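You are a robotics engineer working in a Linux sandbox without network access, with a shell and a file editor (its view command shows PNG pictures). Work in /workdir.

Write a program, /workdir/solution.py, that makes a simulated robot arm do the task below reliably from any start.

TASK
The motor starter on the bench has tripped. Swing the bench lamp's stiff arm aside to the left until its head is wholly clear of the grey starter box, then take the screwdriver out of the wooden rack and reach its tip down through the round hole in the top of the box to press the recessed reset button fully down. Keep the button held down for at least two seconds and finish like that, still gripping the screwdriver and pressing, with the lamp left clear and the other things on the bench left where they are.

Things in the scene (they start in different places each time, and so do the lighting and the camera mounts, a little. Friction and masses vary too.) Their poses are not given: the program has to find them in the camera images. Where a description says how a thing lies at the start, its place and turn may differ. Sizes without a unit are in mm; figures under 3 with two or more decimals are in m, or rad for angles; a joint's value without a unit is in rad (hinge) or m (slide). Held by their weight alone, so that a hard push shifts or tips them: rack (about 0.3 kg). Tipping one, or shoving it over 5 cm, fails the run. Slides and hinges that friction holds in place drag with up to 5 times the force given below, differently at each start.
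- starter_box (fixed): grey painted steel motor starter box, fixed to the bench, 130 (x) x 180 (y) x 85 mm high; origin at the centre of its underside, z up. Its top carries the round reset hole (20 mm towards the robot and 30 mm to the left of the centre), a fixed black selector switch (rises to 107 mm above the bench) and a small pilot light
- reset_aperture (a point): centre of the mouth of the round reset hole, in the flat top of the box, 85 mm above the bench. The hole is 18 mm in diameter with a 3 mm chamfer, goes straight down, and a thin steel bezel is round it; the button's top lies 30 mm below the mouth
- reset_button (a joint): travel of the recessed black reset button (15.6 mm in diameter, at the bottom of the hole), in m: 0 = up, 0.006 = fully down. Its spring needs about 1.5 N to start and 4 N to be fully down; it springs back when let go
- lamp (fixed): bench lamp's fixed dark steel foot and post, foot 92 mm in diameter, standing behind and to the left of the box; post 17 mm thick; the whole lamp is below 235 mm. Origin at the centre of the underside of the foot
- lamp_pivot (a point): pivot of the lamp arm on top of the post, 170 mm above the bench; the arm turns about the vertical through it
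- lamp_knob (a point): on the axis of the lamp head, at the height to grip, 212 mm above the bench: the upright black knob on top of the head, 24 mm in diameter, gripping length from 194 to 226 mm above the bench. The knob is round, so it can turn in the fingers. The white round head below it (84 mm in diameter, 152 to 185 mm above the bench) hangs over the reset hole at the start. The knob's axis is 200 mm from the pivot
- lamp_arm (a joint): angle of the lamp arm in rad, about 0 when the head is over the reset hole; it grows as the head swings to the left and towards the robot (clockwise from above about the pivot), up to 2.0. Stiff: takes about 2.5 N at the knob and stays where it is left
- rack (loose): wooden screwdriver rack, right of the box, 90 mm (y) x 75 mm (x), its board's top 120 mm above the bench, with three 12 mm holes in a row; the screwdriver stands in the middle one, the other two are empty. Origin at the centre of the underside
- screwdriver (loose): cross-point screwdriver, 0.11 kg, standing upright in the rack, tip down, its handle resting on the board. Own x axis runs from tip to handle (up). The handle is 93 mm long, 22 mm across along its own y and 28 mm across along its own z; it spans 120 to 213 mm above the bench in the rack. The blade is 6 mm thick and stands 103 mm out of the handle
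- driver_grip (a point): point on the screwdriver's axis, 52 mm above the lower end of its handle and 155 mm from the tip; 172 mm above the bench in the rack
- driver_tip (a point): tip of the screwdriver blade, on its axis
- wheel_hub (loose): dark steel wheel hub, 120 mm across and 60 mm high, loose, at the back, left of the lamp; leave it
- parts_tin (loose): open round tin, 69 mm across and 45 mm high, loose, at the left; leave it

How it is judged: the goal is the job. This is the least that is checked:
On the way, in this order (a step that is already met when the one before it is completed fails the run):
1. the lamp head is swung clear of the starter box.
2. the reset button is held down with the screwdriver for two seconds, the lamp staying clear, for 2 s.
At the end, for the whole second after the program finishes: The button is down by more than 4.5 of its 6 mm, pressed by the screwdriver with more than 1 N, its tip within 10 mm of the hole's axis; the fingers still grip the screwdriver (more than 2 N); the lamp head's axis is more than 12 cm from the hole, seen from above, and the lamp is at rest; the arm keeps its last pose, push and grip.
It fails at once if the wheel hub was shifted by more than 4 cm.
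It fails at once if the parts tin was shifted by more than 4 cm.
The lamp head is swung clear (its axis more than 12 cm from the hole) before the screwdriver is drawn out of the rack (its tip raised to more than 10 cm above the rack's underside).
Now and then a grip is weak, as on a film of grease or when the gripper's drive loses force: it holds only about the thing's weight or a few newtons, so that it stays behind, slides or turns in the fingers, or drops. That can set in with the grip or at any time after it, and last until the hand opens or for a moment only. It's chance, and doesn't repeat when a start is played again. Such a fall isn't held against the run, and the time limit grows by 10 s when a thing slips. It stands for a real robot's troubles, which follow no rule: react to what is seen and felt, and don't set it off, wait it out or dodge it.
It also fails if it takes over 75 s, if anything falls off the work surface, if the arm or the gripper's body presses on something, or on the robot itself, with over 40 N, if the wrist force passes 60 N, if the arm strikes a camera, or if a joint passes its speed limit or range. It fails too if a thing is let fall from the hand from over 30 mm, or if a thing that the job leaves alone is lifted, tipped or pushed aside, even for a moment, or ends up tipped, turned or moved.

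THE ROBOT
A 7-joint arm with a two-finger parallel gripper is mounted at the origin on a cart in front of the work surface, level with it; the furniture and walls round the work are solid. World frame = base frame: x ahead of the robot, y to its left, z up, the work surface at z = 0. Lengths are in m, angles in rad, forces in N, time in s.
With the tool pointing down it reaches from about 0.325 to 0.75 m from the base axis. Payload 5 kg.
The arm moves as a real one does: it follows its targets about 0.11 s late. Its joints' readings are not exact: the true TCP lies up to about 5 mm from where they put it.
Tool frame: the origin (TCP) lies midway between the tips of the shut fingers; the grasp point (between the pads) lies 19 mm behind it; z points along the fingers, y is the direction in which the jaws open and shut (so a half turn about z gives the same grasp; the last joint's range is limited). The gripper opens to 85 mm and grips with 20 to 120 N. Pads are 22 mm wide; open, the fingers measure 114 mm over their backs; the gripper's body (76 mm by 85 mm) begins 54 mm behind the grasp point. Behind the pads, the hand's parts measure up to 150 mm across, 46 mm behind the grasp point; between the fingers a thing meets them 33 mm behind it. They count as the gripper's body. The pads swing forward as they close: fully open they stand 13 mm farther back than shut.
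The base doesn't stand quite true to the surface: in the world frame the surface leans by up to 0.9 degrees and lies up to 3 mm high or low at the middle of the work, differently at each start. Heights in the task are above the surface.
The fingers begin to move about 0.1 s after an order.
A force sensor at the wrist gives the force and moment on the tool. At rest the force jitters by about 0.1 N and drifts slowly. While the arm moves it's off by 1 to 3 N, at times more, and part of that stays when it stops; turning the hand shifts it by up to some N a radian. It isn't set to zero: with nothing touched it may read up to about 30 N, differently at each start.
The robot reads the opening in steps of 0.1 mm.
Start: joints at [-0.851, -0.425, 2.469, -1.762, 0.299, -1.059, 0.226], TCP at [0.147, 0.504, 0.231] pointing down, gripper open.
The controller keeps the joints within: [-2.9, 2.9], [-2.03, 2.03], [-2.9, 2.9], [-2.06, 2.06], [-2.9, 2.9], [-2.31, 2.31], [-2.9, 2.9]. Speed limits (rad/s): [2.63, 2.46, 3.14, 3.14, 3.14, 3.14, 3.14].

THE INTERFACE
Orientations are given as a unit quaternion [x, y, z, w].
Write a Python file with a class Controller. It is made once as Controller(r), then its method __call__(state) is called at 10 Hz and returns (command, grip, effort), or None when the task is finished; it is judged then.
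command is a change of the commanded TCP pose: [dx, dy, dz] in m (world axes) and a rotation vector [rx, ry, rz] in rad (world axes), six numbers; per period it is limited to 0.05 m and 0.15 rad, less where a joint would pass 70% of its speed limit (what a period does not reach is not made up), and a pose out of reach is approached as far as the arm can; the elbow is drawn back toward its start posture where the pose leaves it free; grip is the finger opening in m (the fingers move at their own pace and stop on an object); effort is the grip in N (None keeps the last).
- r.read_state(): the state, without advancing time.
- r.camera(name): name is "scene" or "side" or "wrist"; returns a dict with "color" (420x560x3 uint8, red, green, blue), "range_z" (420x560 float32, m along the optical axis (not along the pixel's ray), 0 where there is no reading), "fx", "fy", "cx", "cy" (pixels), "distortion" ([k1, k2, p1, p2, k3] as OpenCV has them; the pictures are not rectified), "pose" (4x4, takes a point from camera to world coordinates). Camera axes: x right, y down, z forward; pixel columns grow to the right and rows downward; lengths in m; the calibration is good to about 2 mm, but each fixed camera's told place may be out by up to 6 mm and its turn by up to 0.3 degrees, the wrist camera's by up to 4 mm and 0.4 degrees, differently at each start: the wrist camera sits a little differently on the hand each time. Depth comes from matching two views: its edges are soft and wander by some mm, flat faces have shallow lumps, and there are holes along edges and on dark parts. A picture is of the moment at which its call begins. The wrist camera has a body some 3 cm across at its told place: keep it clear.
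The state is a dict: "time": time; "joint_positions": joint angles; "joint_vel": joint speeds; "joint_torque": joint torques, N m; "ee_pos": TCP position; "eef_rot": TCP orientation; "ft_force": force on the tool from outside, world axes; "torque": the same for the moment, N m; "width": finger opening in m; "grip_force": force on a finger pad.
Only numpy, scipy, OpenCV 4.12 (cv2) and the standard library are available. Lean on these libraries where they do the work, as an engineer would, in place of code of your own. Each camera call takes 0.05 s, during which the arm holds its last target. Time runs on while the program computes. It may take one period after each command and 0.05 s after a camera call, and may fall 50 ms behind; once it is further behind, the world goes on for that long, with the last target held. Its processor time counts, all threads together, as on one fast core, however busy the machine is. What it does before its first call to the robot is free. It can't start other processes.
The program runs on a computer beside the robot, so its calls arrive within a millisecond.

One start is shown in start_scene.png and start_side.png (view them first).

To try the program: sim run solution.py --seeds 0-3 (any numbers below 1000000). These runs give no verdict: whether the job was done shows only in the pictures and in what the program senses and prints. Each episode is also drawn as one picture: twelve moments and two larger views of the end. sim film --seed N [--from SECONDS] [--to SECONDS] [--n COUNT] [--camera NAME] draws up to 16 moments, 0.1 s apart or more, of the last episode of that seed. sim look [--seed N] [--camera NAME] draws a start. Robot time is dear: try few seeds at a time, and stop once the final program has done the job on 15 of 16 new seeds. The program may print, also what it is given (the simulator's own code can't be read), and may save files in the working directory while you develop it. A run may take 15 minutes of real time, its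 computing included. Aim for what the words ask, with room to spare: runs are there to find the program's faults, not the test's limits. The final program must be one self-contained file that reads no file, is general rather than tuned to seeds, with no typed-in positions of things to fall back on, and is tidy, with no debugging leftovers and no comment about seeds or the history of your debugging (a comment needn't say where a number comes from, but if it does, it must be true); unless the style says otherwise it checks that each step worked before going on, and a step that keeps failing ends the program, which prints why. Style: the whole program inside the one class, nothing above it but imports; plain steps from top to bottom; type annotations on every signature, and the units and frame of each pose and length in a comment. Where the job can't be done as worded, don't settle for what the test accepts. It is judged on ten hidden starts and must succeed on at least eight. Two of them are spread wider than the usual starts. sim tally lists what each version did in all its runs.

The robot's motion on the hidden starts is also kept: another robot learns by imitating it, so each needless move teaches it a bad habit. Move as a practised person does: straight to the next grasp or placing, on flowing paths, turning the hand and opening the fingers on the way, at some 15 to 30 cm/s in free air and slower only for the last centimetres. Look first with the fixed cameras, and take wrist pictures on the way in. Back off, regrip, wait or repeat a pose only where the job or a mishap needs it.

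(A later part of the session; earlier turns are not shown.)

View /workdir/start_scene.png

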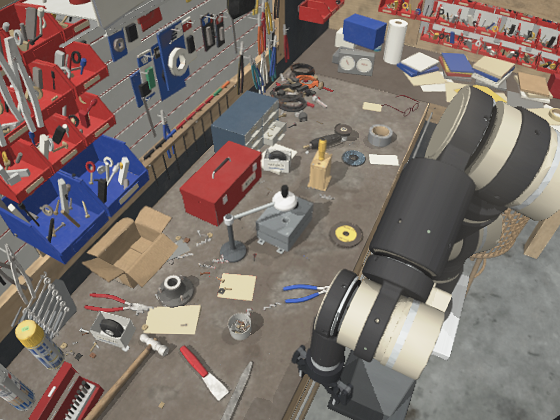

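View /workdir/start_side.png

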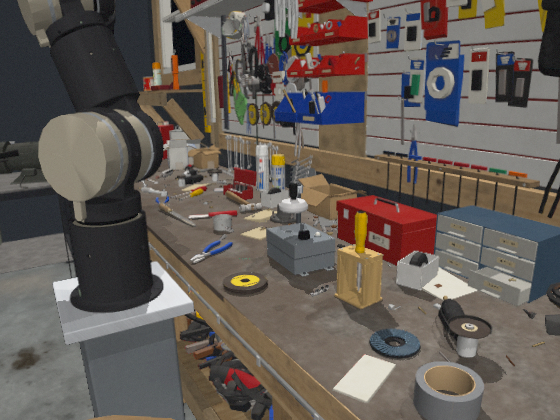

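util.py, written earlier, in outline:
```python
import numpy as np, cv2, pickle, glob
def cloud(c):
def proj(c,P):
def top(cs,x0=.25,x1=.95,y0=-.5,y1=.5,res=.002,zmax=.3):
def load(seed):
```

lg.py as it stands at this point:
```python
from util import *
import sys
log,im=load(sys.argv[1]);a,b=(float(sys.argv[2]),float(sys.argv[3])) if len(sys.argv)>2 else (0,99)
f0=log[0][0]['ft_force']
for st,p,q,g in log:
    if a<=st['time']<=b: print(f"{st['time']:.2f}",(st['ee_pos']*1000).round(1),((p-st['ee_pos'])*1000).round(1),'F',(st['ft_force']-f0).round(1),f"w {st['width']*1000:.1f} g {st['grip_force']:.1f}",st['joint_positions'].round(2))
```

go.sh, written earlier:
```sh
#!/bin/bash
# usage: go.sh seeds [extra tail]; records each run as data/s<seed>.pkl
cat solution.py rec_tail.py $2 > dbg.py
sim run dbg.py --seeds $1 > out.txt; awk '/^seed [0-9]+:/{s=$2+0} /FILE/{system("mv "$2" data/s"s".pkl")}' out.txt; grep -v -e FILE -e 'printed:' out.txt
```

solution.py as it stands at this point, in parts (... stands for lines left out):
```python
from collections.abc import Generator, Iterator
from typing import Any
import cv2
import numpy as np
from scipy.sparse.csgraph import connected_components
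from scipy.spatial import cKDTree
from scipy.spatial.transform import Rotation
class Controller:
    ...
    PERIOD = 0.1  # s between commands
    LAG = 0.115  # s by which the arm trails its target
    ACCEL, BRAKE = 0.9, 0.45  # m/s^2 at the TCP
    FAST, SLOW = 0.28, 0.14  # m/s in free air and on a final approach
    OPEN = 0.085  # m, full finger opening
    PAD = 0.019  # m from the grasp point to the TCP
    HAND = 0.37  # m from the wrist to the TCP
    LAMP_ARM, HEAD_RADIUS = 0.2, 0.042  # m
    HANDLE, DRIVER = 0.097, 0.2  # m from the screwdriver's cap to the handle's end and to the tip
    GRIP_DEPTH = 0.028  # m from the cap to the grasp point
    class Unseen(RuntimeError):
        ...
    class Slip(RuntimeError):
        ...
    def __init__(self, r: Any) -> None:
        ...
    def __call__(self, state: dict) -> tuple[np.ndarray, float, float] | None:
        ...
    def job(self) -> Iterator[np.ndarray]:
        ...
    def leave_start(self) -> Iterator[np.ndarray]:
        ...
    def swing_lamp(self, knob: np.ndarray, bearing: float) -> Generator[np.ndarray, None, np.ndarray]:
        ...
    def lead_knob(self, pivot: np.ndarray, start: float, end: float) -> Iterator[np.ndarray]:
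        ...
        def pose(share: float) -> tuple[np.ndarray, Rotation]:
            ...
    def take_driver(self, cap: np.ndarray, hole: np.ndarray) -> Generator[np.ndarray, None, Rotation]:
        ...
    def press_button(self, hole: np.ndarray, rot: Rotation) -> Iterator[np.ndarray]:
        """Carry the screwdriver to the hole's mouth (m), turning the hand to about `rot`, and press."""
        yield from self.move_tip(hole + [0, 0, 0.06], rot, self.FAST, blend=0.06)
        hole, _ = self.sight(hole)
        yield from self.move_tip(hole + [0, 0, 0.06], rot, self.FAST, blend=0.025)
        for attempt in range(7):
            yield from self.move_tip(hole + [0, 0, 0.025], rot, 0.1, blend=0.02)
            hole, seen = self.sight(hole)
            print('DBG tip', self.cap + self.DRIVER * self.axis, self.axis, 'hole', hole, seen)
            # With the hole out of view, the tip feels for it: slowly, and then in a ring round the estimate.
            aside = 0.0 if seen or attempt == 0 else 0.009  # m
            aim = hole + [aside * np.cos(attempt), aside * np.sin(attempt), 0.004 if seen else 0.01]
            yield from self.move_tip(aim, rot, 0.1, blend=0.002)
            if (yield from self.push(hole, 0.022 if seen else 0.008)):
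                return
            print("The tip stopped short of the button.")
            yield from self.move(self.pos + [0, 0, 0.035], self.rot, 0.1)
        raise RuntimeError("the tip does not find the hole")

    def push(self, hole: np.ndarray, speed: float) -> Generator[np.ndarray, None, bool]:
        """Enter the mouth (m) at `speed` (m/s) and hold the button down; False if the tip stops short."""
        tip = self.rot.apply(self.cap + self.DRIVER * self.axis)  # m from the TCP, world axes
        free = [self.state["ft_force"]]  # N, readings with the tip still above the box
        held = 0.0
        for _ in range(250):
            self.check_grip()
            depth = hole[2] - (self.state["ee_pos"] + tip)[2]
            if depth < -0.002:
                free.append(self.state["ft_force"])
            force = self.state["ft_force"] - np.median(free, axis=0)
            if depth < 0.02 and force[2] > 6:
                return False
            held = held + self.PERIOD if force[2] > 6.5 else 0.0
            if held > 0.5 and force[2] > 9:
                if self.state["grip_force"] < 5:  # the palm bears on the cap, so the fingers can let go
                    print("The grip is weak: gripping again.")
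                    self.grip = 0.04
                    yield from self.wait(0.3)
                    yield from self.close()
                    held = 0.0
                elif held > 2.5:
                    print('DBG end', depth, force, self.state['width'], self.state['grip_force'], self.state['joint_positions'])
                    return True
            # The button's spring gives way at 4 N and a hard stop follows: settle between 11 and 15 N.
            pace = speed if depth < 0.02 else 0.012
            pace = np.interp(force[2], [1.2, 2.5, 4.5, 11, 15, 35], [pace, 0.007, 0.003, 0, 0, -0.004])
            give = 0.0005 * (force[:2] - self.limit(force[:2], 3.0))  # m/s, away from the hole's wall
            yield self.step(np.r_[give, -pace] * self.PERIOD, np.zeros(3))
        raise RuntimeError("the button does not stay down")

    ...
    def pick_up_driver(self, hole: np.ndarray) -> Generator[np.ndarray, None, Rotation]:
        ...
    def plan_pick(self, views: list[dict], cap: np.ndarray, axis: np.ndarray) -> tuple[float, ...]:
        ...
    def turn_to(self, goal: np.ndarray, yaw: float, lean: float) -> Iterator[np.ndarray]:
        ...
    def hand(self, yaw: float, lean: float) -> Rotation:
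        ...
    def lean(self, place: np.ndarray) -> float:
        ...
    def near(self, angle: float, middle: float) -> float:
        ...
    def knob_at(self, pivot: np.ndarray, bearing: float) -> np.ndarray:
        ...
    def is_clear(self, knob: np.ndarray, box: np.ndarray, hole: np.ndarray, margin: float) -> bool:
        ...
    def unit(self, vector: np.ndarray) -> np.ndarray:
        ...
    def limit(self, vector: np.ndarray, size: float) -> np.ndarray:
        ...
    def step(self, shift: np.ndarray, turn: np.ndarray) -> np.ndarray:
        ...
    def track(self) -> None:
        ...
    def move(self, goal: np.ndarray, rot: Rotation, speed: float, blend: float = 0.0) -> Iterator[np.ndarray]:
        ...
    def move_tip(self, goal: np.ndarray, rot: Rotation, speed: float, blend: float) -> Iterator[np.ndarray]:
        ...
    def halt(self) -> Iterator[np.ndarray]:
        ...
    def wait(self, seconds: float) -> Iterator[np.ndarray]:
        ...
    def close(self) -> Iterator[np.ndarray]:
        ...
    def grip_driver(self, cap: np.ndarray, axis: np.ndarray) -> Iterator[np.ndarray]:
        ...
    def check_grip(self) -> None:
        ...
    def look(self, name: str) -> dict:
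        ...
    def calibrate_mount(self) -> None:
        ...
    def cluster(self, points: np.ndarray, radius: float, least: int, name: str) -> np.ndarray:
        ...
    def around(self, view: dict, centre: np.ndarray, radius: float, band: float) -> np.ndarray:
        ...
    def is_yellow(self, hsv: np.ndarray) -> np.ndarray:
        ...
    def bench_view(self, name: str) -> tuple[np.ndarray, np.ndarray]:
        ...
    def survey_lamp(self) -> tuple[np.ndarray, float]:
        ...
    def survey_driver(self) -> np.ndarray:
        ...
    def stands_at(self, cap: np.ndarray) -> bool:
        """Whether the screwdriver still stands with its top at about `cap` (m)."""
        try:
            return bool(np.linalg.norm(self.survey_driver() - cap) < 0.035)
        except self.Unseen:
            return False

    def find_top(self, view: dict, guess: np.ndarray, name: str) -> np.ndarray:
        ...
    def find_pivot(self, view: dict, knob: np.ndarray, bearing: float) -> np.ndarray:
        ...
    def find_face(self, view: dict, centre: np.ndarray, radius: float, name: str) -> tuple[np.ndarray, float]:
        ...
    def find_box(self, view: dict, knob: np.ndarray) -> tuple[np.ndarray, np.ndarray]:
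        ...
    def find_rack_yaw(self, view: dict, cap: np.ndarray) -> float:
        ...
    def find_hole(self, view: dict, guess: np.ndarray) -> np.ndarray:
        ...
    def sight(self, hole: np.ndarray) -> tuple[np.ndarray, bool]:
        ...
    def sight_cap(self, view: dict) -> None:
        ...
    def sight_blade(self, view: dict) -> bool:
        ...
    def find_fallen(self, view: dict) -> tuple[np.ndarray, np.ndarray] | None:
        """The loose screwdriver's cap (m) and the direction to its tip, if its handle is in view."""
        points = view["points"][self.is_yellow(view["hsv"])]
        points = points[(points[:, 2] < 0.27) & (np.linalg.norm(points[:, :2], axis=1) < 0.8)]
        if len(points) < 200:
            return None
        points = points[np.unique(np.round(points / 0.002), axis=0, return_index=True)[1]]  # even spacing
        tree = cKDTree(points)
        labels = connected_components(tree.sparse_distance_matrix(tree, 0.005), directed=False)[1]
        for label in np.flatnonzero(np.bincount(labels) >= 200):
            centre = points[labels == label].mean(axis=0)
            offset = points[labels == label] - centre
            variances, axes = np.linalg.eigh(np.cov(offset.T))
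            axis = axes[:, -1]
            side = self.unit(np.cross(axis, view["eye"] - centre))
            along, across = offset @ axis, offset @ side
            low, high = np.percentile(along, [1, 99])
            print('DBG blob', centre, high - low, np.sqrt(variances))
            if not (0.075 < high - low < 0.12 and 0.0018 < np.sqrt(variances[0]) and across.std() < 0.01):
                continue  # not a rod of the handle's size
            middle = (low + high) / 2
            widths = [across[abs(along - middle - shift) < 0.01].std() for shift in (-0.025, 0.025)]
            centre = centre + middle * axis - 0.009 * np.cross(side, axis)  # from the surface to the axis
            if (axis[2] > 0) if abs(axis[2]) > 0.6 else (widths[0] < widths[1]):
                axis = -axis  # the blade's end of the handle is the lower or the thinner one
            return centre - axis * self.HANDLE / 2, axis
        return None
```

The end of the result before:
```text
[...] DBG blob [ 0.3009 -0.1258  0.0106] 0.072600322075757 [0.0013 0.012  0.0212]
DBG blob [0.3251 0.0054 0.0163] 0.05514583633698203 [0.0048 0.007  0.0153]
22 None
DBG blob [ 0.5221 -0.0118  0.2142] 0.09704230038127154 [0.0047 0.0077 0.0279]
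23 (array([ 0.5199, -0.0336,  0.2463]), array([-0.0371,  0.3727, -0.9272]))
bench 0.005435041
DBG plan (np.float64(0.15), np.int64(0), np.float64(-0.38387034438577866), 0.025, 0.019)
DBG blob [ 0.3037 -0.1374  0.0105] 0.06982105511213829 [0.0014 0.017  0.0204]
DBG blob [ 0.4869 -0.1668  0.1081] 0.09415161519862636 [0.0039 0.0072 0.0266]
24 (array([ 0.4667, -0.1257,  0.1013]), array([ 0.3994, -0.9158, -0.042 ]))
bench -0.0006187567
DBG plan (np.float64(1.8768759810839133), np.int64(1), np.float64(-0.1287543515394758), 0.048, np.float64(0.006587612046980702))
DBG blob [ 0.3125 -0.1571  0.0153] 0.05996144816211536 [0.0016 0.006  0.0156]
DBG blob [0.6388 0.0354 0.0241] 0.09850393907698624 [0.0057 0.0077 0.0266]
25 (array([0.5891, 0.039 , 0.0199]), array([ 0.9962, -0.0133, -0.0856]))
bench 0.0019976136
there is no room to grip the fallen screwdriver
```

```bash
cd /workdir; sed -i 's/0.0018 < np.sqrt(variances\[0\])/np.sqrt(variances[0]) > 0.0025/; /DBG blob/d' solution.py; echo 0.8 2.4 > delay.txt; ./go.sh 20-25 drop_tail.py | grep -v -e 'DBG [cbksl]'| cut -c1-230
```

```text
seed 20: ran (31.6 s)
  peaks (forces smoothed over 0.04 s; joint_speed as a share of its limit): {'wrist_N': 14.94, 'joint_speed': 0.56}
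    DBG drop after 0.87
    Slip at 10.4 s: the fingers are empty.
    DBG plan (np.float64(0.9799999999999999), np.int64(1), np.float64(-0.12105226717605522), 0.048, np.float64(0.006671674751649854))
    DBG pick [ 0.5209 -0.1373  0.0164] [-0.4057 -0.9134 -0.0327] -1.999115680434201 -0.12105226717605522 0.048 [ 0.4977 -0.1801  0.0089] [ 0.5011 -0.1819  0.0083]
    DBG tip [ 0.1507 -0.0009  0.0105] [ 0.994  -0.0047  0.1097] hole [ 0.5383 -0.0124  0.089 ] False
    DBG end 0.0353676730124895 [-0.3188 -0.6805 15.1274] 0.026543999999999998 79.63751077651978 [-1.3275  1.3771  1.4271 -1.4294  0.1183 -1.4562  1.4748]
    Done: the lamp is clear and the button is held down.
seed 21: ran (17.6 s)
  peaks (forces smoothed over 0.04 s; joint_speed as a share of its limit): {'wrist_N': 10.96, 'joint_speed': 0.59}
    DBG drop after 1.99
    Slip at 10.8 s: the fingers are empty.
    Stopped: there is no room to grip the fallen screwdriver.
seed 22: ran (29.2 s)
  peaks (forces smoothed over 0.04 s; joint_speed as a share of its limit): {'wrist_N': 17.33, 'joint_speed': 0.56}
    DBG drop after 2.15
    DBG tip [-0.0033  0.0016  0.1564] [-0.0081  0.0091  0.9999] hole [ 0.557  -0.0478  0.0826] True
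    Slip at 11.6 s: the fingers are empty.
    DBG plan (np.float64(0.6375000000000001), np.int64(2), np.float64(-0.24156416084821464), 0.025, 0.019)
    DBG pick [ 0.528  -0.1162  0.2404] [ 0.1517  0.381  -0.9121] 1.2217285912829272 -0.24156416084821464 0.025 [ 0.5335 -0.1018  0.1964] [ 0.5333 -0.1024  0.1992]
    DBG tip [0.0288 0.0022 0.1557] [0.1683 0.0121 0.9857] hole [ 0.5553 -0.0502  0.0831] True
    DBG end 0.03544308243875954 [-2.79   -1.7772 13.6354] 0.027664 80.92372298240662 [-1.1043  0.5859  1.5306 -1.8219 -0.465  -1.2364  2.133 ]
    Done: the lamp is clear and the button is held down.
seed 23: ran (41.35 s)
  peaks (forces smoothed over 0.04 s; joint_speed as a share of its limit): {'wrist_N': 31.4, 'joint_speed': 0.56}
    DBG drop after 0.89
    Slip at 9.7 s: the fingers are empty.
    DBG plan (np.float64(0.8999999999999999), np.int64(0), np.float64(-0.120900244162498), 0.06, np.float64(0.006673334782789157))
    DBG pick [ 0.5269 -0.0861  0.0193] [-0.1375 -0.9893 -0.0494] -1.7199282046720945 -0.120900244162498 0.06 [ 0.5159 -0.145   0.0096] [ 0.5185 -0.1462  0.0097]
    DBG tip [0.1392 0.0002 0.0039] [0.9959 0.0011 0.0907] hole [0.5156 0.0374 0.0908] False
    The tip stopped short of the button.
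    DBG tip [0.1392 0.0003 0.004 ] [0.9958 0.0014 0.091 ] hole [0.5156 0.0374 0.0908] False
    The tip stopped short of the button.
    DBG tip [0.1392 0.0002 0.004 ] [0.9959 0.0012 0.0908] hole [0.5156 0.0374 0.0908] False
    The tip stopped short of the button.
    DBG tip [0.1392 0.0003 0.004 ] [0.9959 0.0013 0.0909] hole [0.5156 0.0374 0.0908] False
    The tip stopped short of the button.
    DBG tip [0.1392 0.0003 0.004 ] [0.9959 0.0014 0.0909] hole [0.5156 0.0374 0.0908] False
    The tip stopped short of the button.
    DBG tip [0.1392 0.0003 0.004 ] [0.9959 0.0015 0.0908] hole [0.5156 0.0374 0.0908] False
    DBG end 0.03581260112247528 [-0.0499 -0.9331 15.0899] 0.02632 85.57011365890503 [-1.327   1.3597  1.375  -1.5775  0.173  -1.3222  1.3927]
    Done: the lamp is clear and the button is held down.
seed 24: ran (14.5 s)
  peaks (forces smoothed over 0.04 s; joint_speed as a share of its limit): {'wrist_N': 9.92, 'joint_speed': 0.56}
    DBG drop after 1.28
    Slip at 10.6 s: the fingers are empty.
    Stopped: there is no room to grip the fallen screwdriver.
seed 25: ran (14.95 s)
  peaks (forces smoothed over 0.04 s; joint_speed as a share of its limit): {'wrist_N': 11.18, 'joint_speed': 0.56}
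    DBG drop after 1.23
    Slip at 10.8 s: the fingers are empty.
    Stopped: there is no room to grip the fallen screwdriver.
seed 20 drawn, picture: /workdir/pics/film_40_20.png
seed 21 drawn, picture: /workdir/pics/film_40_21.png
seed 22 drawn, picture: /workdir/pics/film_40_22.png
seed 23 drawn, picture: /workdir/pics/film_40_23.png
seed 24 drawn, picture: /workdir/pics/film_40_24.png
seed 25 drawn, picture: /workdir/pics/film_40_25.png
6 run
```

```bash
cd /workdir; cat > v12.py <<'E'
from util import *
import sys
sheet([load(s)[1][-1][2]['color'][...,::-1] for s in sys.argv[1:]],3)
E
python3 v12.py 21 24 25 20 23 22; python3 lg.py 23 24 36 | awk 'NR%3==0' | cut -c1-100
```

View /workdir/pics/a.png

View /workdir/pics/film_40_23.png

```text
24.25 [520.9  53.4 234.8] [-0.3  0.7 -1.7] F [-2.2 -0.  -1.8] w 26.3 g 85.4 [-1.34  1.29  1.43 -1.64
24.55 [520.9  54.  232.5] [-0.3  0.1 -1.8] F [-2.1 -0.2 -1.6] w 26.3 g 85.4 [-1.34  1.29  1.43 -1.63
24.85 [520.7  54.2 230.4] [-0.1 -0.   7. ] F [-2.5 -0.7 10.5] w 26.3 g 85.5 [-1.33  1.3   1.42 -1.63
25.15 [520.4  55.2 247. ] [ 0.1 -1.1 16.4] F [-3.  -0.5 -2.7] w 26.3 g 85.5 [-1.34  1.27  1.44 -1.64
25.50 [518.7  53.2 260.2] [ -5.5   0.9 -17.1] F [-2.1 -0.7 -0.5] w 26.3 g 85.4 [-1.35  1.24  1.45 -1
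25.80 [511.9  55.6 239.2] [ 0.1 -1.1 -1.3] F [-3.1 -0.1 -2.5] w 26.3 g 85.4 [-1.35  1.28  1.43 -1.67
26.10 [512.1  53.6 237.6] [-0.1  0.9 -2.1] F [-2.9 -0.6 -2. ] w 26.3 g 85.4 [-1.35  1.27  1.43 -1.66
26.40 [512.3  54.5 234.8] [-0.3 -0.  -1.7] F [-2.5 -0.2 -1.9] w 26.3 g 85.4 [-1.35  1.28  1.42 -1.66
26.70 [512.5  54.4 232.5] [-0.5  0.1 -1.8] F [-2.5 -0.2 -1.8] w 26.3 g 85.4 [-1.35  1.28  1.42 -1.66
27.00 [512.5  54.5 230.4] [-0.4 -0.   7. ] F [-2.8 -0.2  9.1] w 26.3 g 85.5 [-1.35  1.29  1.42 -1.66
27.30 [512.3  55.6 247.1] [-0.3 -1.  16.3] F [-3.3  1.4 -0.9] w 26.3 g 85.5 [-1.35  1.26  1.43 -1.67
27.65 [510.8  51.7 259.9] [ -3.2  -3.7 -17. ] F [-2.2  0.2 -0.7] w 26.3 g 85.4 [-1.37  1.23  1.45 -1
27.95 [506.5  49.2 239.1] [ 0.3 -1.6 -1.3] F [-2.7  0.1 -2.5] w 26.3 g 85.4 [-1.37  1.28  1.42 -1.67
28.25 [507.3  46.6 237.8] [-0.4  0.9 -2.3] F [-2.6 -0.1 -2. ] w 26.3 g 85.4 [-1.37  1.27  1.42 -1.67
28.55 [507.   47.7 234.9] [-0.2 -0.1 -1.9] F [-2.4 -0.4 -2.2] w 26.3 g 85.4 [-1.36  1.28  1.42 -1.66
28.85 [507.1  47.6 232.6] [-0.2  0.  -1.9] F [-2.7 -0.2 -1.8] w 26.3 g 85.4 [-1.36  1.28  1.42 -1.66
29.15 [507.1  47.7 230.4] [-0.2 -0.1  7. ] F [-2.6 -0.3  7.8] w 26.3 g 85.5 [-1.36  1.29  1.41 -1.66
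29.45 [507.   48.8 247.3] [-0.2 -1.1 16.2] F [-2.7  0.1 -2.6] w 26.3 g 85.5 [-1.37  1.26  1.43 -1.67
29.80 [507.4  43.8 259.8] [  2.3  -3.8 -17. ] F [-3.2  0.3 -1.7] w 26.3 g 85.4 [-1.38  1.23  1.45 -1
30.10 [509.2  42.3 239. ] [ 0.7 -2.7 -1.1] F [-2.6  0.1 -2.5] w 26.3 g 85.4 [-1.37  1.29  1.42 -1.64
30.40 [510.   39.8 238. ] [-0.1 -0.2 -2.5] F [-2.6 -0.1 -1.7] w 26.3 g 85.4 [-1.36  1.27  1.42 -1.64
30.70 [509.8  39.9 234.9] [ 0.1 -0.3 -1.8] F [-2.6 -0.3 -2. ] w 26.3 g 85.4 [-1.36  1.28  1.42 -1.64
31.00 [509.9  40.  232.6] [ 0.1 -0.4 -1.9] F [-2.6 -0.3 -1.9] w 26.3 g 85.4 [-1.36  1.29  1.42 -1.64
31.30 [509.9  40.2 230.4] [ 0.  -0.5  7. ] F [-2.5 -0.4  5.5] w 26.3 g 85.5 [-1.36  1.29  1.42 -1.64
31.60 [509.9  41.1 247.2] [ 0.  -1.5 16.2] F [-2.9  0.4 -3. ] w 26.3 g 85.5 [-1.37  1.27  1.43 -1.64
31.95 [511.9  36.9 259.9] [  5.6   0.6 -17. ] F [-2.5 -1.1 -0.4] w 26.3 g 85.4 [-1.38  1.24  1.45 -1
32.25 [517.3  41.3 238.9] [ 1.1 -3.4 -1.1] F [-2.7  0.7 -2.7] w 26.3 g 85.4 [-1.35  1.3   1.43 -1.61
32.55 [518.2  37.9 238. ] [ 0.1  0.  -2.5] F [-2.8 -0.4 -2. ] w 26.3 g 85.4 [-1.35  1.28  1.43 -1.61
32.85 [518.   38.1 234.9] [ 0.3 -0.1 -1.8] F [-2.7 -0.8 -1.9] w 26.3 g 85.4 [-1.35  1.29  1.42 -1.61
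33.15 [518.1  37.9 232.6] [ 0.2  0.  -1.9] F [-2.6 -0.6 -2.2] w 26.3 g 85.4 [-1.35  1.3   1.42 -1.61
33.45 [518.   38.4 230.1] [ 0.3 -0.4 -1.9] F [-2.   0.1 -1.7] w 26.3 g 85.4 [-1.35  1.3   1.42 -1.61
33.75 [518.1  38.3 227.7] [ 0.2 -0.4 -1.9] F [-2.3 -0.2 -1.9] w 26.3 g 85.4 [-1.35  1.31  1.42 -1.6 
34.05 [518.1  38.3 225.3] [ 0.3 -0.4 -1.9] F [-2.2 -0.3 -1.8] w 26.3 g 85.4 [-1.35  1.31  1.41 -1.6 
34.35 [518.1  38.3 222.9] [ 0.3 -0.4 -1.9] F [-2.3 -0.3 -1.6] w 26.3 g 85.4 [-1.34  1.31  1.41 -1.6 
34.65 [518.   38.3 220.5] [ 0.3 -0.4 -1.9] F [-2.9 -0.2 -2.1] w 26.3 g 85.4 [-1.34  1.32  1.41 -1.6 
34.95 [518.1  38.3 218.1] [ 0.3 -0.4 -1.9] F [-2.7 -0.2 -1.9] w 26.3 g 85.4 [-1.34  1.32  1.41 -1.6 
35.25 [518.1  38.3 215.7] [ 0.3 -0.4 -1.9] F [-2.2 -0.7 -1.7] w 26.3 g 85.4 [-1.34  1.32  1.4  -1.6 
35.55 [518.1  38.3 213.3] [ 0.3 -0.4 -1.9] F [-2.7 -0.2 -1.8] w 26.3 g 85.4 [-1.34  1.33  1.4  -1.59
35.85 [518.1  38.3 210.9] [ 0.3 -0.4 -1.9] F [-2.5 -0.5 -2. ] w 26.3 g 85.4 [-1.34  1.33  1.4  -1.59
```

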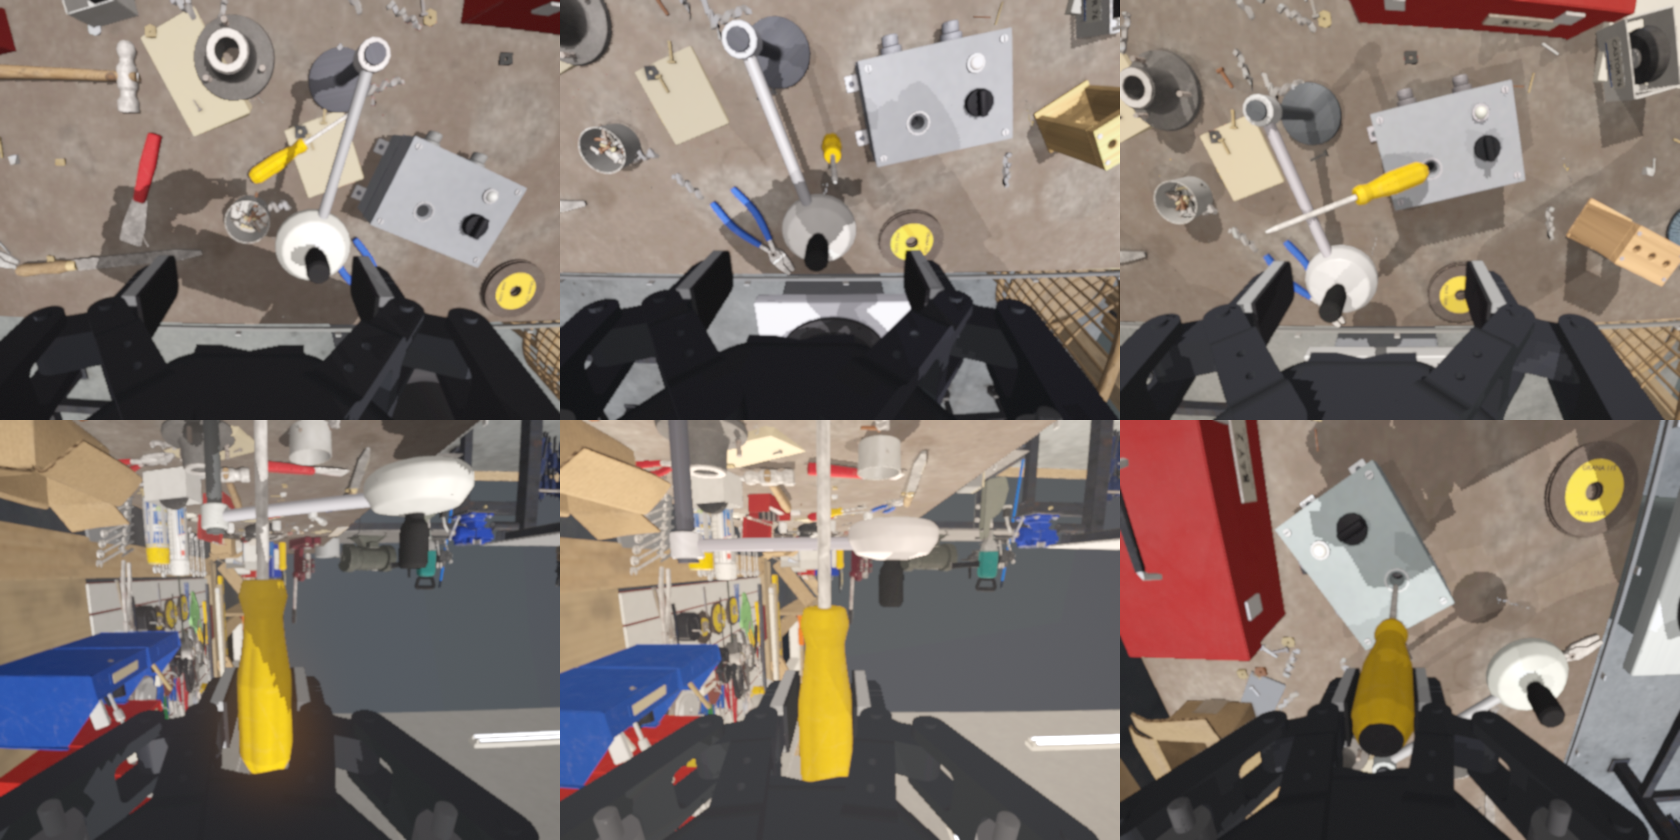

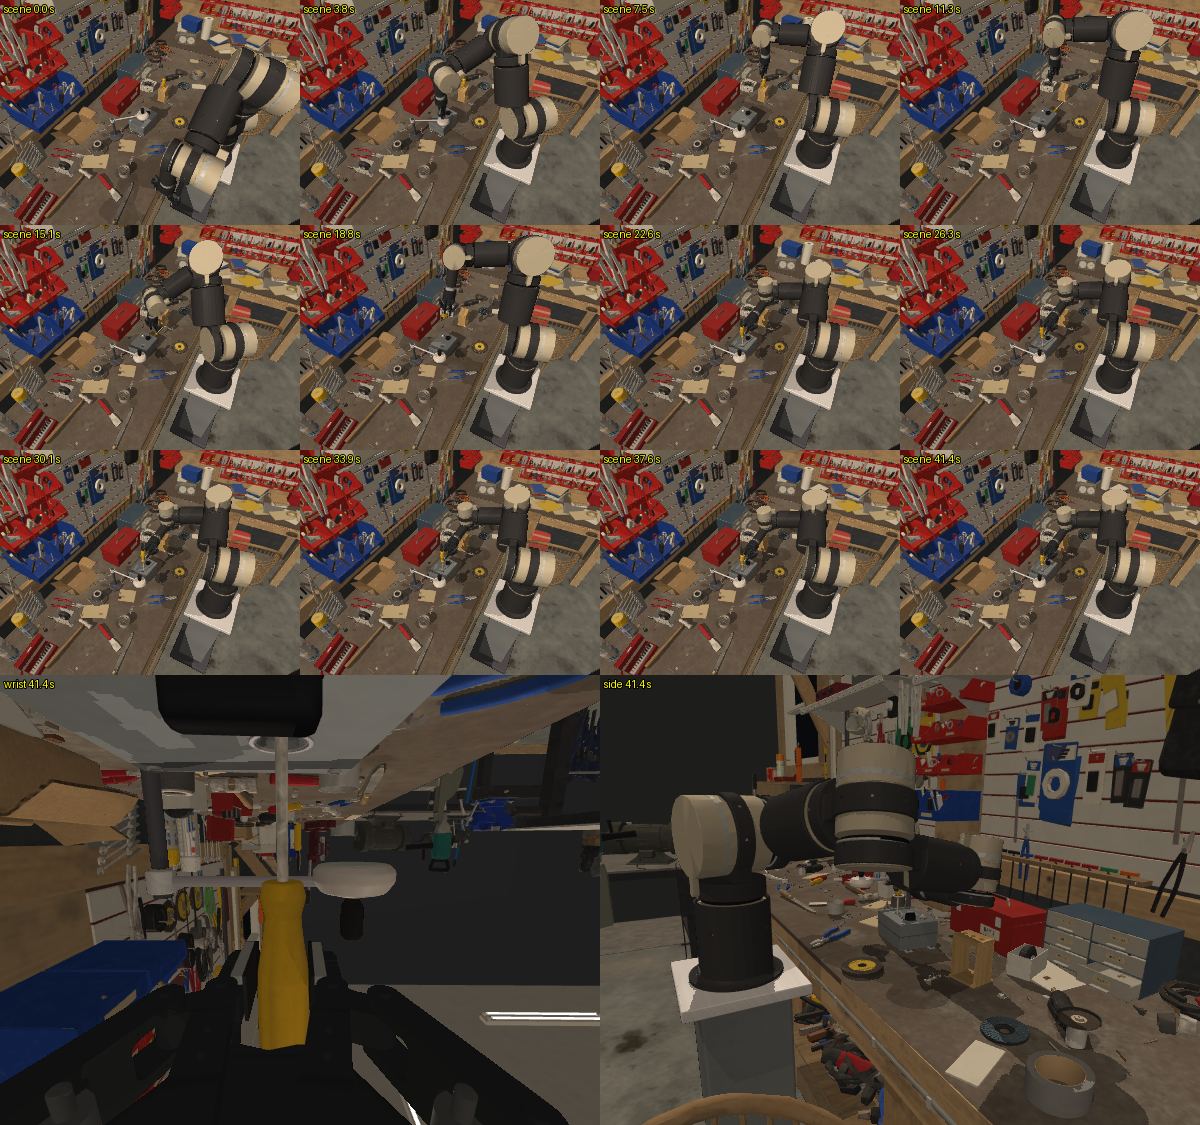

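```bash
cd /workdir; python3 - <<'E'
s=open('solution.py').read()
def rep(a,b):
    global s
    assert a in s,a
    s=s.replace(a,b)
rep("        for attempt in range(7):\n","""        ring = [(0, 0), (0, -0.009), (0, 0.009), (0.008, -0.005), (-0.008, -0.005), (0.008, 0.005), (-0.008, 0.005)]  # m
        for aside in ring:
""")
rep("""            aside = 0.0 if seen or attempt == 0 else 0.009  # m
            aim = hole + [aside * np.cos(attempt), aside * np.sin(attempt), 0.004 if seen else 0.01]
""","""            aim = hole + ([0, 0, 0.004] if seen else [*aside, 0.01])
""")
open('solution.py','w').write(s)
E
cat > slip_tail.py <<'E'

_Rec = Controller
class Controller(_Rec):
    t0 = None; over = False
    def __call__(s, st):
        o = super().__call__(st)
        if s.t0 is None and s.holding:
            d, s.dur, s.w = map(float, open('delay.txt').read().split()); s.t0 = st['time'] + d
        if s.t0 is not None and o is not None and o[1] > 0.03: s.over = True
        if o is not None and s.t0 is not None and s.t0 - .01 <= st['time'] < s.t0 + s.dur - .01 and not s.over:
            return o[0], s.w, o[2]
        return o
E
f(){ echo $2 > delay.txt; ./go.sh $1 slip_tail.py | grep -v -e 'DBG \(co\|[bks]\)' -e drawn | cut -c1-200; }
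f 30 "0 0.5 0.024"; f 31 "0 0.2 0.024"; f 32 "0 0.3 0.024"; f 33 "3.9 99 0.0225"; f 34 "6.0 99 0.0225"
```

```text
seed 30: ran (21.25 s)
  peaks (forces smoothed over 0.04 s; joint_speed as a share of its limit): {'wrist_N': 17.96, 'joint_speed': 0.56}
    DBG cap [ 0.4763 -0.4032  0.2177] [3.1416 0.     0.0863] 0.021168 78.52917551994324 [-1.4355  0.7568  1.3762 -1.6211 -0.7578 -1.4002 -0.059 ]
    DBG lifted [-0.0029 -0.0003  0.0476]
    Slip at 9.8 s: the fingers are empty.
    DBG cap [ 0.4761 -0.4022  0.2178] [3.1416 0.     0.0837] 0.021168 78.09342741966248 [-1.4354  0.7553  1.3749 -1.6229 -0.7556 -1.3981 -0.056 ]
    DBG lifted [-0.0019  0.     -0.0002]
    DBG tip [-0.0001 -0.0002  0.1561] [ 0.0101 -0.0009  0.9999] hole [0.5668 0.0367 0.0836] True
    DBG end 0.03331631849120234 [-0.5377  0.7536 15.0044] 0.021168 83.64274621009827 [-0.8054  0.6094  1.4881 -1.7803 -0.6179 -1.3601  0.7342]
    Done: the lamp is clear and the button is held down.
1 run
seed 31: ran (21.15 s)
  peaks (forces smoothed over 0.04 s; joint_speed as a share of its limit): {'wrist_N': 23.37, 'joint_speed': 0.56}
    DBG cap [ 0.5213 -0.3264  0.2191] [3.1416 0.     0.5497] 0.021168 80.37829399108887 [-1.3355  0.7542  1.4332 -1.6697 -0.765  -1.4044 -0.3425]
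    DBG lifted [ 0.0003 -0.0004  0.0294]
    Slip at 9.8 s: the handle slid, so it is set back in the rack.
    DBG cap [ 0.5224 -0.3258  0.2187] [3.1416 0.     0.4958] 0.021168 77.99842357635498 [-1.3111  0.7379  1.386  -1.6558 -0.7433 -1.3834 -0.3147]
    DBG lifted [-0.0011 -0.0007 -0.0005]
    DBG tip [0.0026 0.0004 0.156 ] [0.0143 0.002  0.9999] hole [ 0.5215 -0.0734  0.0887] True
    DBG end 0.03657425519966259 [-1.1139  0.5047 14.3624] 0.021168 80.02672076225281 [-1.1148  0.4979  1.5679 -1.931  -0.5227 -1.2679  0.1341]
    Done: the lamp is clear and the button is held down.
1 run
seed 32: ran (20.35 s)
  peaks (forces smoothed over 0.04 s; joint_speed as a share of its limit): {'wrist_N': 14.06, 'joint_speed': 0.56}
    DBG cap [ 0.5298 -0.3845  0.2208] [3.1416 0.1383 0.5167] 0.021168 78.00720691680908 [-1.1985  0.8923  1.3797 -1.387  -0.9301 -1.6663 -0.4076]
    DBG lifted [ 0.0053 -0.0005  0.0463]
    Slip at 9.3 s: the fingers are empty.
    DBG cap [ 0.5302 -0.384   0.2211] [3.1416 0.1383 0.4929] 0.021168 78.0563235282898 [-1.1686  0.872   1.3136 -1.3644 -0.8948 -1.6378 -0.4154]
    DBG lifted [-0.0008  0.      0.0061]
    DBG tip [0.0259 0.0008 0.1603] [0.1505 0.0047 0.9886] hole [ 0.4632 -0.0826  0.0895] True
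    DBG end 0.035975129109057674 [-0.7998  0.4215 15.8051] 0.020944 83.25538873672485 [-1.1274  0.4356  1.5841 -1.9694 -0.4415 -1.3653  0.1301]
    Done: the lamp is clear and the button is held down.
1 run
seed 33: stopped at 28.47 s: the force at the wrist passed 60 N (28.47 s)
  peaks (forces smoothed over 0.04 s; joint_speed as a share of its limit): {'wrist_N': 60.2, 'joint_speed': 0.56}
    DBG cap [ 0.4404 -0.3256  0.2194] [3.1416 0.0156 0.0432] 0.021168 78.08707237243652 [-1.4715  0.5547  1.3829 -1.8867 -0.5912 -1.22    0.0707]
    DBG lifted [-0.0012 -0.0004 -0.0003]
    DBG tip [ 0.0002 -0.      0.1571] [0.0097 0.0019 1.    ] hole [0.5155 0.0081 0.0858] True
1 run
seed 34: stopped at 27.31 s: the force at the wrist passed 60 N (27.31 s)
  peaks (forces smoothed over 0.04 s; joint_speed as a share of its limit): {'wrist_N': 60.94, 'joint_speed': 0.56}
    DBG cap [ 0.5143 -0.3198  0.2147] [3.1416 0.2299 0.179 ] 0.021168 78.07861089706421 [-1.1236  0.8747  1.3584 -1.4379 -0.8495 -1.7244  0.0296]
    DBG lifted [-0.0011 -0.0001 -0.0003]
    DBG tip [0.0377 0.0003 0.1521] [0.222 0.002 0.975] hole [ 0.4356 -0.0351  0.0849] True
1 run
```

```bash
cd /workdir; python3 lg.py 34 14 29 | awk 'NR%4==0' | cut -c1-95; python3 lg.py 33 12 29 | awk 'NR%8==0' | cut -c1-95; sim film --seed 34 --from 14 --to 27 --n 8 --camera wrist
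```

```text
14.30 [432.9 -36.6 206.1] [-0.3  1.  -2.1] F [-0.2  0.2  2.7] w 21.2 g 78.6 [-1.05  0.46  1.59 
14.70 [433.  -36.6 205.5] [-0.5  1.  -1.7] F [-0.5  0.4 14.1] w 21.2 g 79.9 [-1.05  0.46  1.58 
15.10 [432.8 -36.6 205.2] [-0.3  1.  -3.4] F [-0.2  0.2 -0.2] w 22.5 g 0.1 [-1.05  0.46  1.58 -
15.50 [432.8 -36.5 201.1] [-0.3  0.9 -3.3] F [-0.   0.1 -0.2] w 22.5 g 0.0 [-1.04  0.47  1.58 -
15.90 [432.9 -36.6 197.2] [-0.3  1.  -3.3] F [-0.4  0.4  0.2] w 22.5 g 0.0 [-1.04  0.47  1.57 -
16.30 [432.9 -36.6 193.4] [-0.3  1.  -3.5] F [-0.1  0.  -0.3] w 22.5 g 0.0 [-1.03  0.48  1.57 -
16.70 [432.9 -36.6 189.2] [-0.3  1.  -3.4] F [-0.2  0.4 -0.2] w 22.5 g 0.0 [-1.03  0.49  1.56 -
17.10 [432.9 -36.6 185.2] [-0.3  1.  -3.3] F [-0.   0.3  0. ] w 22.5 g 0.0 [-1.02  0.49  1.55 -
17.50 [432.9 -36.6 181.2] [-0.3  1.  -3.4] F [-0.1  0.2  0. ] w 22.5 g 0.0 [-1.01  0.5   1.54 -
17.90 [432.9 -36.6 177.2] [-0.3  1.  -3.6] F [-0.4  0.3 -0.3] w 22.5 g 0.0 [-1.01  0.5   1.53 -
18.30 [432.9 -36.6 172.7] [-0.3  1.  -3.4] F [ 0.1 -0.1  0.2] w 22.5 g 0.0 [-1.    0.51  1.52 -
18.70 [432.9 -36.6 168.9] [-0.3  1.  -3.3] F [0.1 0.2 0.5] w 22.5 g 0.0 [-0.99  0.52  1.51 -2.0
19.10 [432.9 -36.6 164.9] [-0.3  1.  -3.5] F [ 0.5  0.3 -0.1] w 22.5 g 0.0 [-0.98  0.52  1.49 -
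19.50 [432.9 -36.6 160.7] [-0.3  1.  -3.6] F [-0.3  0.2 -0.3] w 22.5 g 0.0 [-0.97  0.52  1.48 -
19.90 [432.9 -36.6 156.6] [-0.3  1.  -3.5] F [-0.2 -0.2 -0.2] w 22.5 g 0.0 [-0.96  0.53  1.46 -
20.30 [432.9 -36.5 152.5] [-0.3  1.  -3.4] F [0.  0.1 0.1] w 22.5 g 0.0 [-0.95  0.53  1.44 -2.0
20.70 [432.9 -36.6 148.6] [-0.3  1.  -3.4] F [-0.3  0.3  0. ] w 22.5 g 0.0 [-0.94  0.53  1.42 -
21.10 [432.9 -36.6 144.7] [-0.3  1.  -3.4] F [ 0.   0.5 -0.1] w 22.5 g 0.0 [-0.92  0.54  1.4  -
21.50 [432.9 -36.6 140.7] [-0.3  1.  -3.4] F [-0.1  0.1 -0.1] w 22.5 g 0.0 [-0.91  0.54  1.38 -
21.90 [432.9 -36.6 136.6] [-0.3  1.  -3.6] F [-0.4  0.4 -0.2] w 22.5 g 0.0 [-0.9   0.54  1.36 -
22.30 [432.9 -36.6 132.3] [-0.3  1.  -3.5] F [-0.   0.5 -0.3] w 22.5 g 0.0 [-0.88  0.54  1.34 -
22.70 [432.9 -36.6 128.3] [-0.3  1.  -3.3] F [0.4 0.3 0.2] w 22.5 g 0.0 [-0.87  0.55  1.32 -2.0
23.10 [432.9 -36.6 124.5] [-0.3  1.  -3.4] F [-0.1  0.2  0.2] w 22.5 g 0.0 [-0.85  0.55  1.3  -
23.50 [432.9 -36.6 120.5] [-0.3  1.  -3.4] F [0.2 0.4 0.2] w 22.5 g 0.0 [-0.84  0.56  1.28 -2.0
23.90 [432.9 -36.6 116.6] [-0.3  1.  -3.5] F [ 0.1 -0.  -0.2] w 22.5 g 0.0 [-0.83  0.56  1.26 -
24.30 [432.9 -36.6 112.5] [-0.3  1.  -3.5] F [ 0.1  0.2 -0.2] w 22.5 g 0.0 [-0.82  0.56  1.24 -
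24.70 [432.9 -36.6 108.7] [-0.4  1.  -3.5] F [-0.6  0.3 -0.1] w 22.5 g 0.0 [-0.8   0.57  1.22 -
25.10 [432.9 -36.5 104.5] [-0.3  0.9 -3.3] F [0.4 0.2 0.1] w 22.5 g 0.0 [-0.79  0.57  1.2  -2.0
25.50 [432.9 -36.6 100.7] [-0.3  1.  -3.6] F [-0.2  0.1 -0.1] w 22.5 g 0.0 [-0.78  0.58  1.19 -
25.90 [432.9 -36.6  96.6] [-0.3  1.  -3.4] F [-0.2  0.2  0.4] w 22.5 g 0.0 [-0.77  0.58  1.17 -
26.30 [432.9 -36.6  92.9] [-0.3  1.  -3.4] F [-0.3  0.5  0.1] w 22.5 g 0.0 [-0.76  0.59  1.15 -
26.70 [432.9 -36.6  89.1] [-0.3  1.  -3.6] F [-0.6  0.2 -0.2] w 22.5 g 0.0 [-0.75  0.6   1.14 -
27.10 [432.8 -36.6  84.7] [-0.3  1.  -3.5] F [ 0.1  0.3 -0.1] w 22.5 g 0.0 [-0.74  0.6   1.12 -
12.70 [517.    7.5 230.2] [-0.3  0.5 -5.4] F [ 0.1 -0.2 -1.5] w 21.2 g 78.4 [-1.03  0.44  1.63 
13.50 [517.1   7.4 216.8] [-0.3  0.6 -2.9] F [ 0.6 -0.  -0. ] w 22.5 g 0.0 [-1.01  0.46  1.61 -
14.30 [517.    7.5 208.9] [-0.2  0.5 -2.8] F [ 0.6 -0.3 -0.1] w 22.5 g 0.0 [-1.    0.47  1.6  -
15.10 [517.    7.5 201.7] [-0.2  0.4 -2.6] F [ 0.2 -0.1  0. ] w 22.5 g 0.0 [-0.99  0.48  1.59 -
15.90 [517.    7.5 195. ] [-0.2  0.5 -2.7] F [ 0.3 -0.1 -0. ] w 22.5 g 0.0 [-0.98  0.49  1.58 -
16.70 [517.    7.5 188.5] [-0.2  0.5 -2.6] F [0.3 0.  0.2] w 22.5 g 0.0 [-0.97  0.5   1.57 -2. 
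17.50 [517.    7.5 181.6] [-0.2  0.5 -2.7] F [-0.1 -0.1 -0. ] w 22.5 g 0.0 [-0.96  0.51  1.55 -
18.30 [517.    7.5 174.8] [-0.2  0.5 -2.8] F [ 0.6 -0.3  0. ] w 22.5 g 0.0 [-0.95  0.52  1.54 -
19.10 [517.    7.5 167.6] [-0.2  0.5 -2.8] F [ 0.4  0.  -0.2] w 22.5 g 0.0 [-0.94  0.53  1.52 -
19.90 [517.    7.5 160.4] [-0.2  0.5 -2.7] F [ 0.6 -0.2 -0.1] w 22.5 g 0.0 [-0.93  0.54  1.5  -
20.70 [517.    7.5 153.1] [-0.2  0.5 -2.6] F [-0.  -0.6  0.1] w 22.5 g 0.0 [-0.91  0.55  1.47 -
21.50 [517.    7.5 146. ] [-0.2  0.5 -2.7] F [ 0.6 -0.3 -0.1] w 22.5 g 0.0 [-0.89  0.55  1.44 -
22.30 [517.    7.5 139.3] [-0.3  0.5 -3. ] F [ 0.3 -0.  -0.2] w 22.5 g 0.0 [-0.87  0.56  1.41 -
23.10 [517.    7.5 132.1] [-0.3  0.5 -3. ] F [-0.  -0.1 -0.5] w 22.5 g 0.0 [-0.85  0.56  1.37 -
23.90 [517.    7.5 124.4] [-0.2  0.5 -2.7] F [ 0.1 -0.1 -0.1] w 22.5 g 0.0 [-0.83  0.57  1.34 -
24.70 [517.    7.6 117.4] [-0.2  0.4 -2.6] F [0.2 0.1 0.2] w 22.5 g 0.0 [-0.8   0.57  1.3  -2.0
25.50 [517.    7.5 110.1] [-0.2  0.4 -2.9] F [ 0.4  0.1 -0.3] w 22.5 g 0.0 [-0.78  0.58  1.26 -
26.30 [517.    7.4 102.6] [-0.2  0.5 -2.9] F [ 0.7 -0.  -0.4] w 22.5 g 0.0 [-0.76  0.59  1.23 -
27.10 [517.    7.5  95.2] [-0.3  0.5 -2.7] F [ 0.2  0.2 -0. ] w 22.5 g 0.0 [-0.74  0.59  1.2  -
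27.90 [517.    7.5  88.2] [-0.2  0.4 -2.6] F [ 0.1 -0.1 -0. ] w 22.5 g 0.0 [-0.72  0.6   1.17 -
picture: /workdir/pics/part_1_34.png
```

```bash
cd /workdir; python3 - <<'E'
s=open('solution.py').read()
def rep(a,b):
    global s
    assert a in s,a
    s=s.replace(a,b)
rep("""        held = 0.0
        for _ in range(250):""","""        deepest = 0.05 + max(0.0, self.cap[2] + 0.052)  # m, allowing for the handle to slide up to the palm
        held = 0.0
        for _ in range(250):""")
rep("""                return False
            held =""","""                return False
            if depth > min(deepest, 0.09):
                raise self.Slip("nothing bears on the button")
            held =""")
open('solution.py','w').write(s)
E
f(){ echo $2 > delay.txt; ./go.sh $1 slip_tail.py | grep -v -e 'DBG \(co\|[bks]\)' -e drawn | cut -c1-200; }
f 33 "3.9 99 0.0219"; python3 lg.py 33 12 21 | awk 'NR%3==0' | cut -c1-88;  f 34 "6.0 99 0.0225"
```

```text
seed 33: ran (18.5 s)
  peaks (forces smoothed over 0.04 s; joint_speed as a share of its limit): {'wrist_N': 12.11, 'joint_speed': 0.56}
    DBG cap [ 0.4404 -0.3256  0.2194] [3.1416 0.0156 0.0432] 0.021168 78.08707237243652 [-1.4715  0.5547  1.3829 -1.8867 -0.5912 -1.22    0.0707]
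    DBG lifted [-0.0012 -0.0004 -0.0003]
    DBG tip [ 0.0002 -0.      0.1571] [0.0097 0.0019 1.    ] hole [0.5155 0.0081 0.0858] True
    DBG end 0.03694311206789938 [-0.1471 -0.8204 14.1331] 0.021952 8.167763650417328 [-0.9965  0.4748  1.5963 -1.9705 -0.497  -1.2331  0.7401]
    Done: the lamp is clear and the button is held down.
1 run
12.20 [517.2   6.4 241.9] [-0.5  1.6 -6.2] F [ 0.2 -0.  -1.2] w 21.2 g 78.4 [-1.04  0.42
12.50 [516.9   7.6 234.4] [-0.2  0.4 -5.2] F [ 0.4 -0.  -1.2] w 21.2 g 78.4 [-1.03  0.43
12.80 [517.    7.4 228.1] [-0.3  0.5 -5.4] F [ 0.5  0.1 -1.2] w 21.2 g 78.4 [-1.02  0.44
13.10 [517.    7.5 221.3] [-0.2  0.5 -4.3] F [ 0.  -0.4 -1.4] w 22.0 g 6.7 [-1.02  0.45 
13.40 [517.    7.6 216.8] [-0.3  0.4 -3.4] F [ 0.2 -0.2 -1.6] w 22.0 g 6.6 [-1.01  0.46 
13.70 [517.    7.4 213.3] [-0.3  0.5 -3.4] F [ 0.2  0.1 -1.8] w 22.0 g 6.6 [-1.01  0.46 
14.00 [517.    7.5 209.9] [-0.3  0.4 -2.4] F [ 0.4 -0.2  1. ] w 22.0 g 7.0 [-1.    0.47 
14.30 [517.    7.5 208. ] [-0.3  0.5 -2. ] F [ 0.3 -0.4  1.8] w 22.0 g 7.0 [-1.    0.47 
14.60 [517.    7.5 206.7] [-0.3  0.5 -1.7] F [ 0.3 -0.4  2.3] w 22.0 g 7.1 [-1.    0.47 
14.90 [517.2   7.5 206. ] [-0.5  0.5 -1.3] F [-0.1 -0.8 10.9] w 22.0 g 8.0 [-1.    0.47 
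15.20 [517.3   7.5 205.9] [-0.6  0.5 -1.3] F [-0.2 -0.8 12.1] w 22.0 g 8.2 [-1.    0.47 
15.50 [517.3   7.5 205.9] [-0.6  0.5 -1.3] F [-0.2 -0.7 12.1] w 22.0 g 8.2 [-1.    0.47 
15.80 [517.3   7.5 205.9] [-0.6  0.5 -1.3] F [-0.1 -0.8 12.1] w 22.0 g 8.2 [-1.    0.47 
16.10 [517.3   7.5 205.9] [-0.6  0.5 -1.3] F [-0.3 -0.8 12.1] w 22.0 g 8.2 [-1.    0.47 
16.40 [517.3   7.5 205.9] [-0.6  0.5 -1.3] F [-0.3 -0.8 12.1] w 22.0 g 8.2 [-1.    0.47 
16.70 [517.3   7.5 205.9] [-0.6  0.5 -1.3] F [-0.2 -0.8 12.1] w 22.0 g 8.2 [-1.    0.47 
17.00 [517.3   7.5 205.9] [-0.6  0.5 -1.3] F [-0.2 -0.9 12.1] w 22.0 g 8.2 [-1.    0.47 
seed 34: ran (34.3 s)
  peaks (forces smoothed over 0.04 s; joint_speed as a share of its limit): {'wrist_N': 14.17, 'joint_speed': 0.6}
    DBG cap [ 0.5143 -0.3198  0.2147] [3.1416 0.2299 0.179 ] 0.021168 78.07861089706421 [-1.1236  0.8747  1.3584 -1.4379 -0.8495 -1.7244  0.0296]
    DBG lifted [-0.0011 -0.0001 -0.0003]
    DBG tip [0.0377 0.0003 0.1521] [0.222 0.002 0.975] hole [ 0.4356 -0.0351  0.0849] True
    Slip at 17.4 s: nothing bears on the button.
    DBG plan (np.float64(0.5875), np.int64(0), np.float64(0.49433434652844005), 0.025, 0.019)
    DBG pick [ 0.3625 -0.0468  0.2391] [ 0.3684  0.06   -0.9277] 0.2289722811392001 0.49433434652844005 0.025 [ 0.3642 -0.0478  0.1988] [ 0.3629 -0.0474  0.1992]
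    DBG tip [0.1368 0.002  0.0912] [0.7812 0.0101 0.6242] hole [ 0.4361 -0.0383  0.0867] True
    DBG end 0.037662856469488276 [-0.4795 -1.5402 15.0137] 0.021056 79.4616687297821 [-1.5447  0.7765  1.5347 -1.9458  0.1339 -1.1535  1.5128]
    Done: the lamp is clear and the button is held down.
1 run
```

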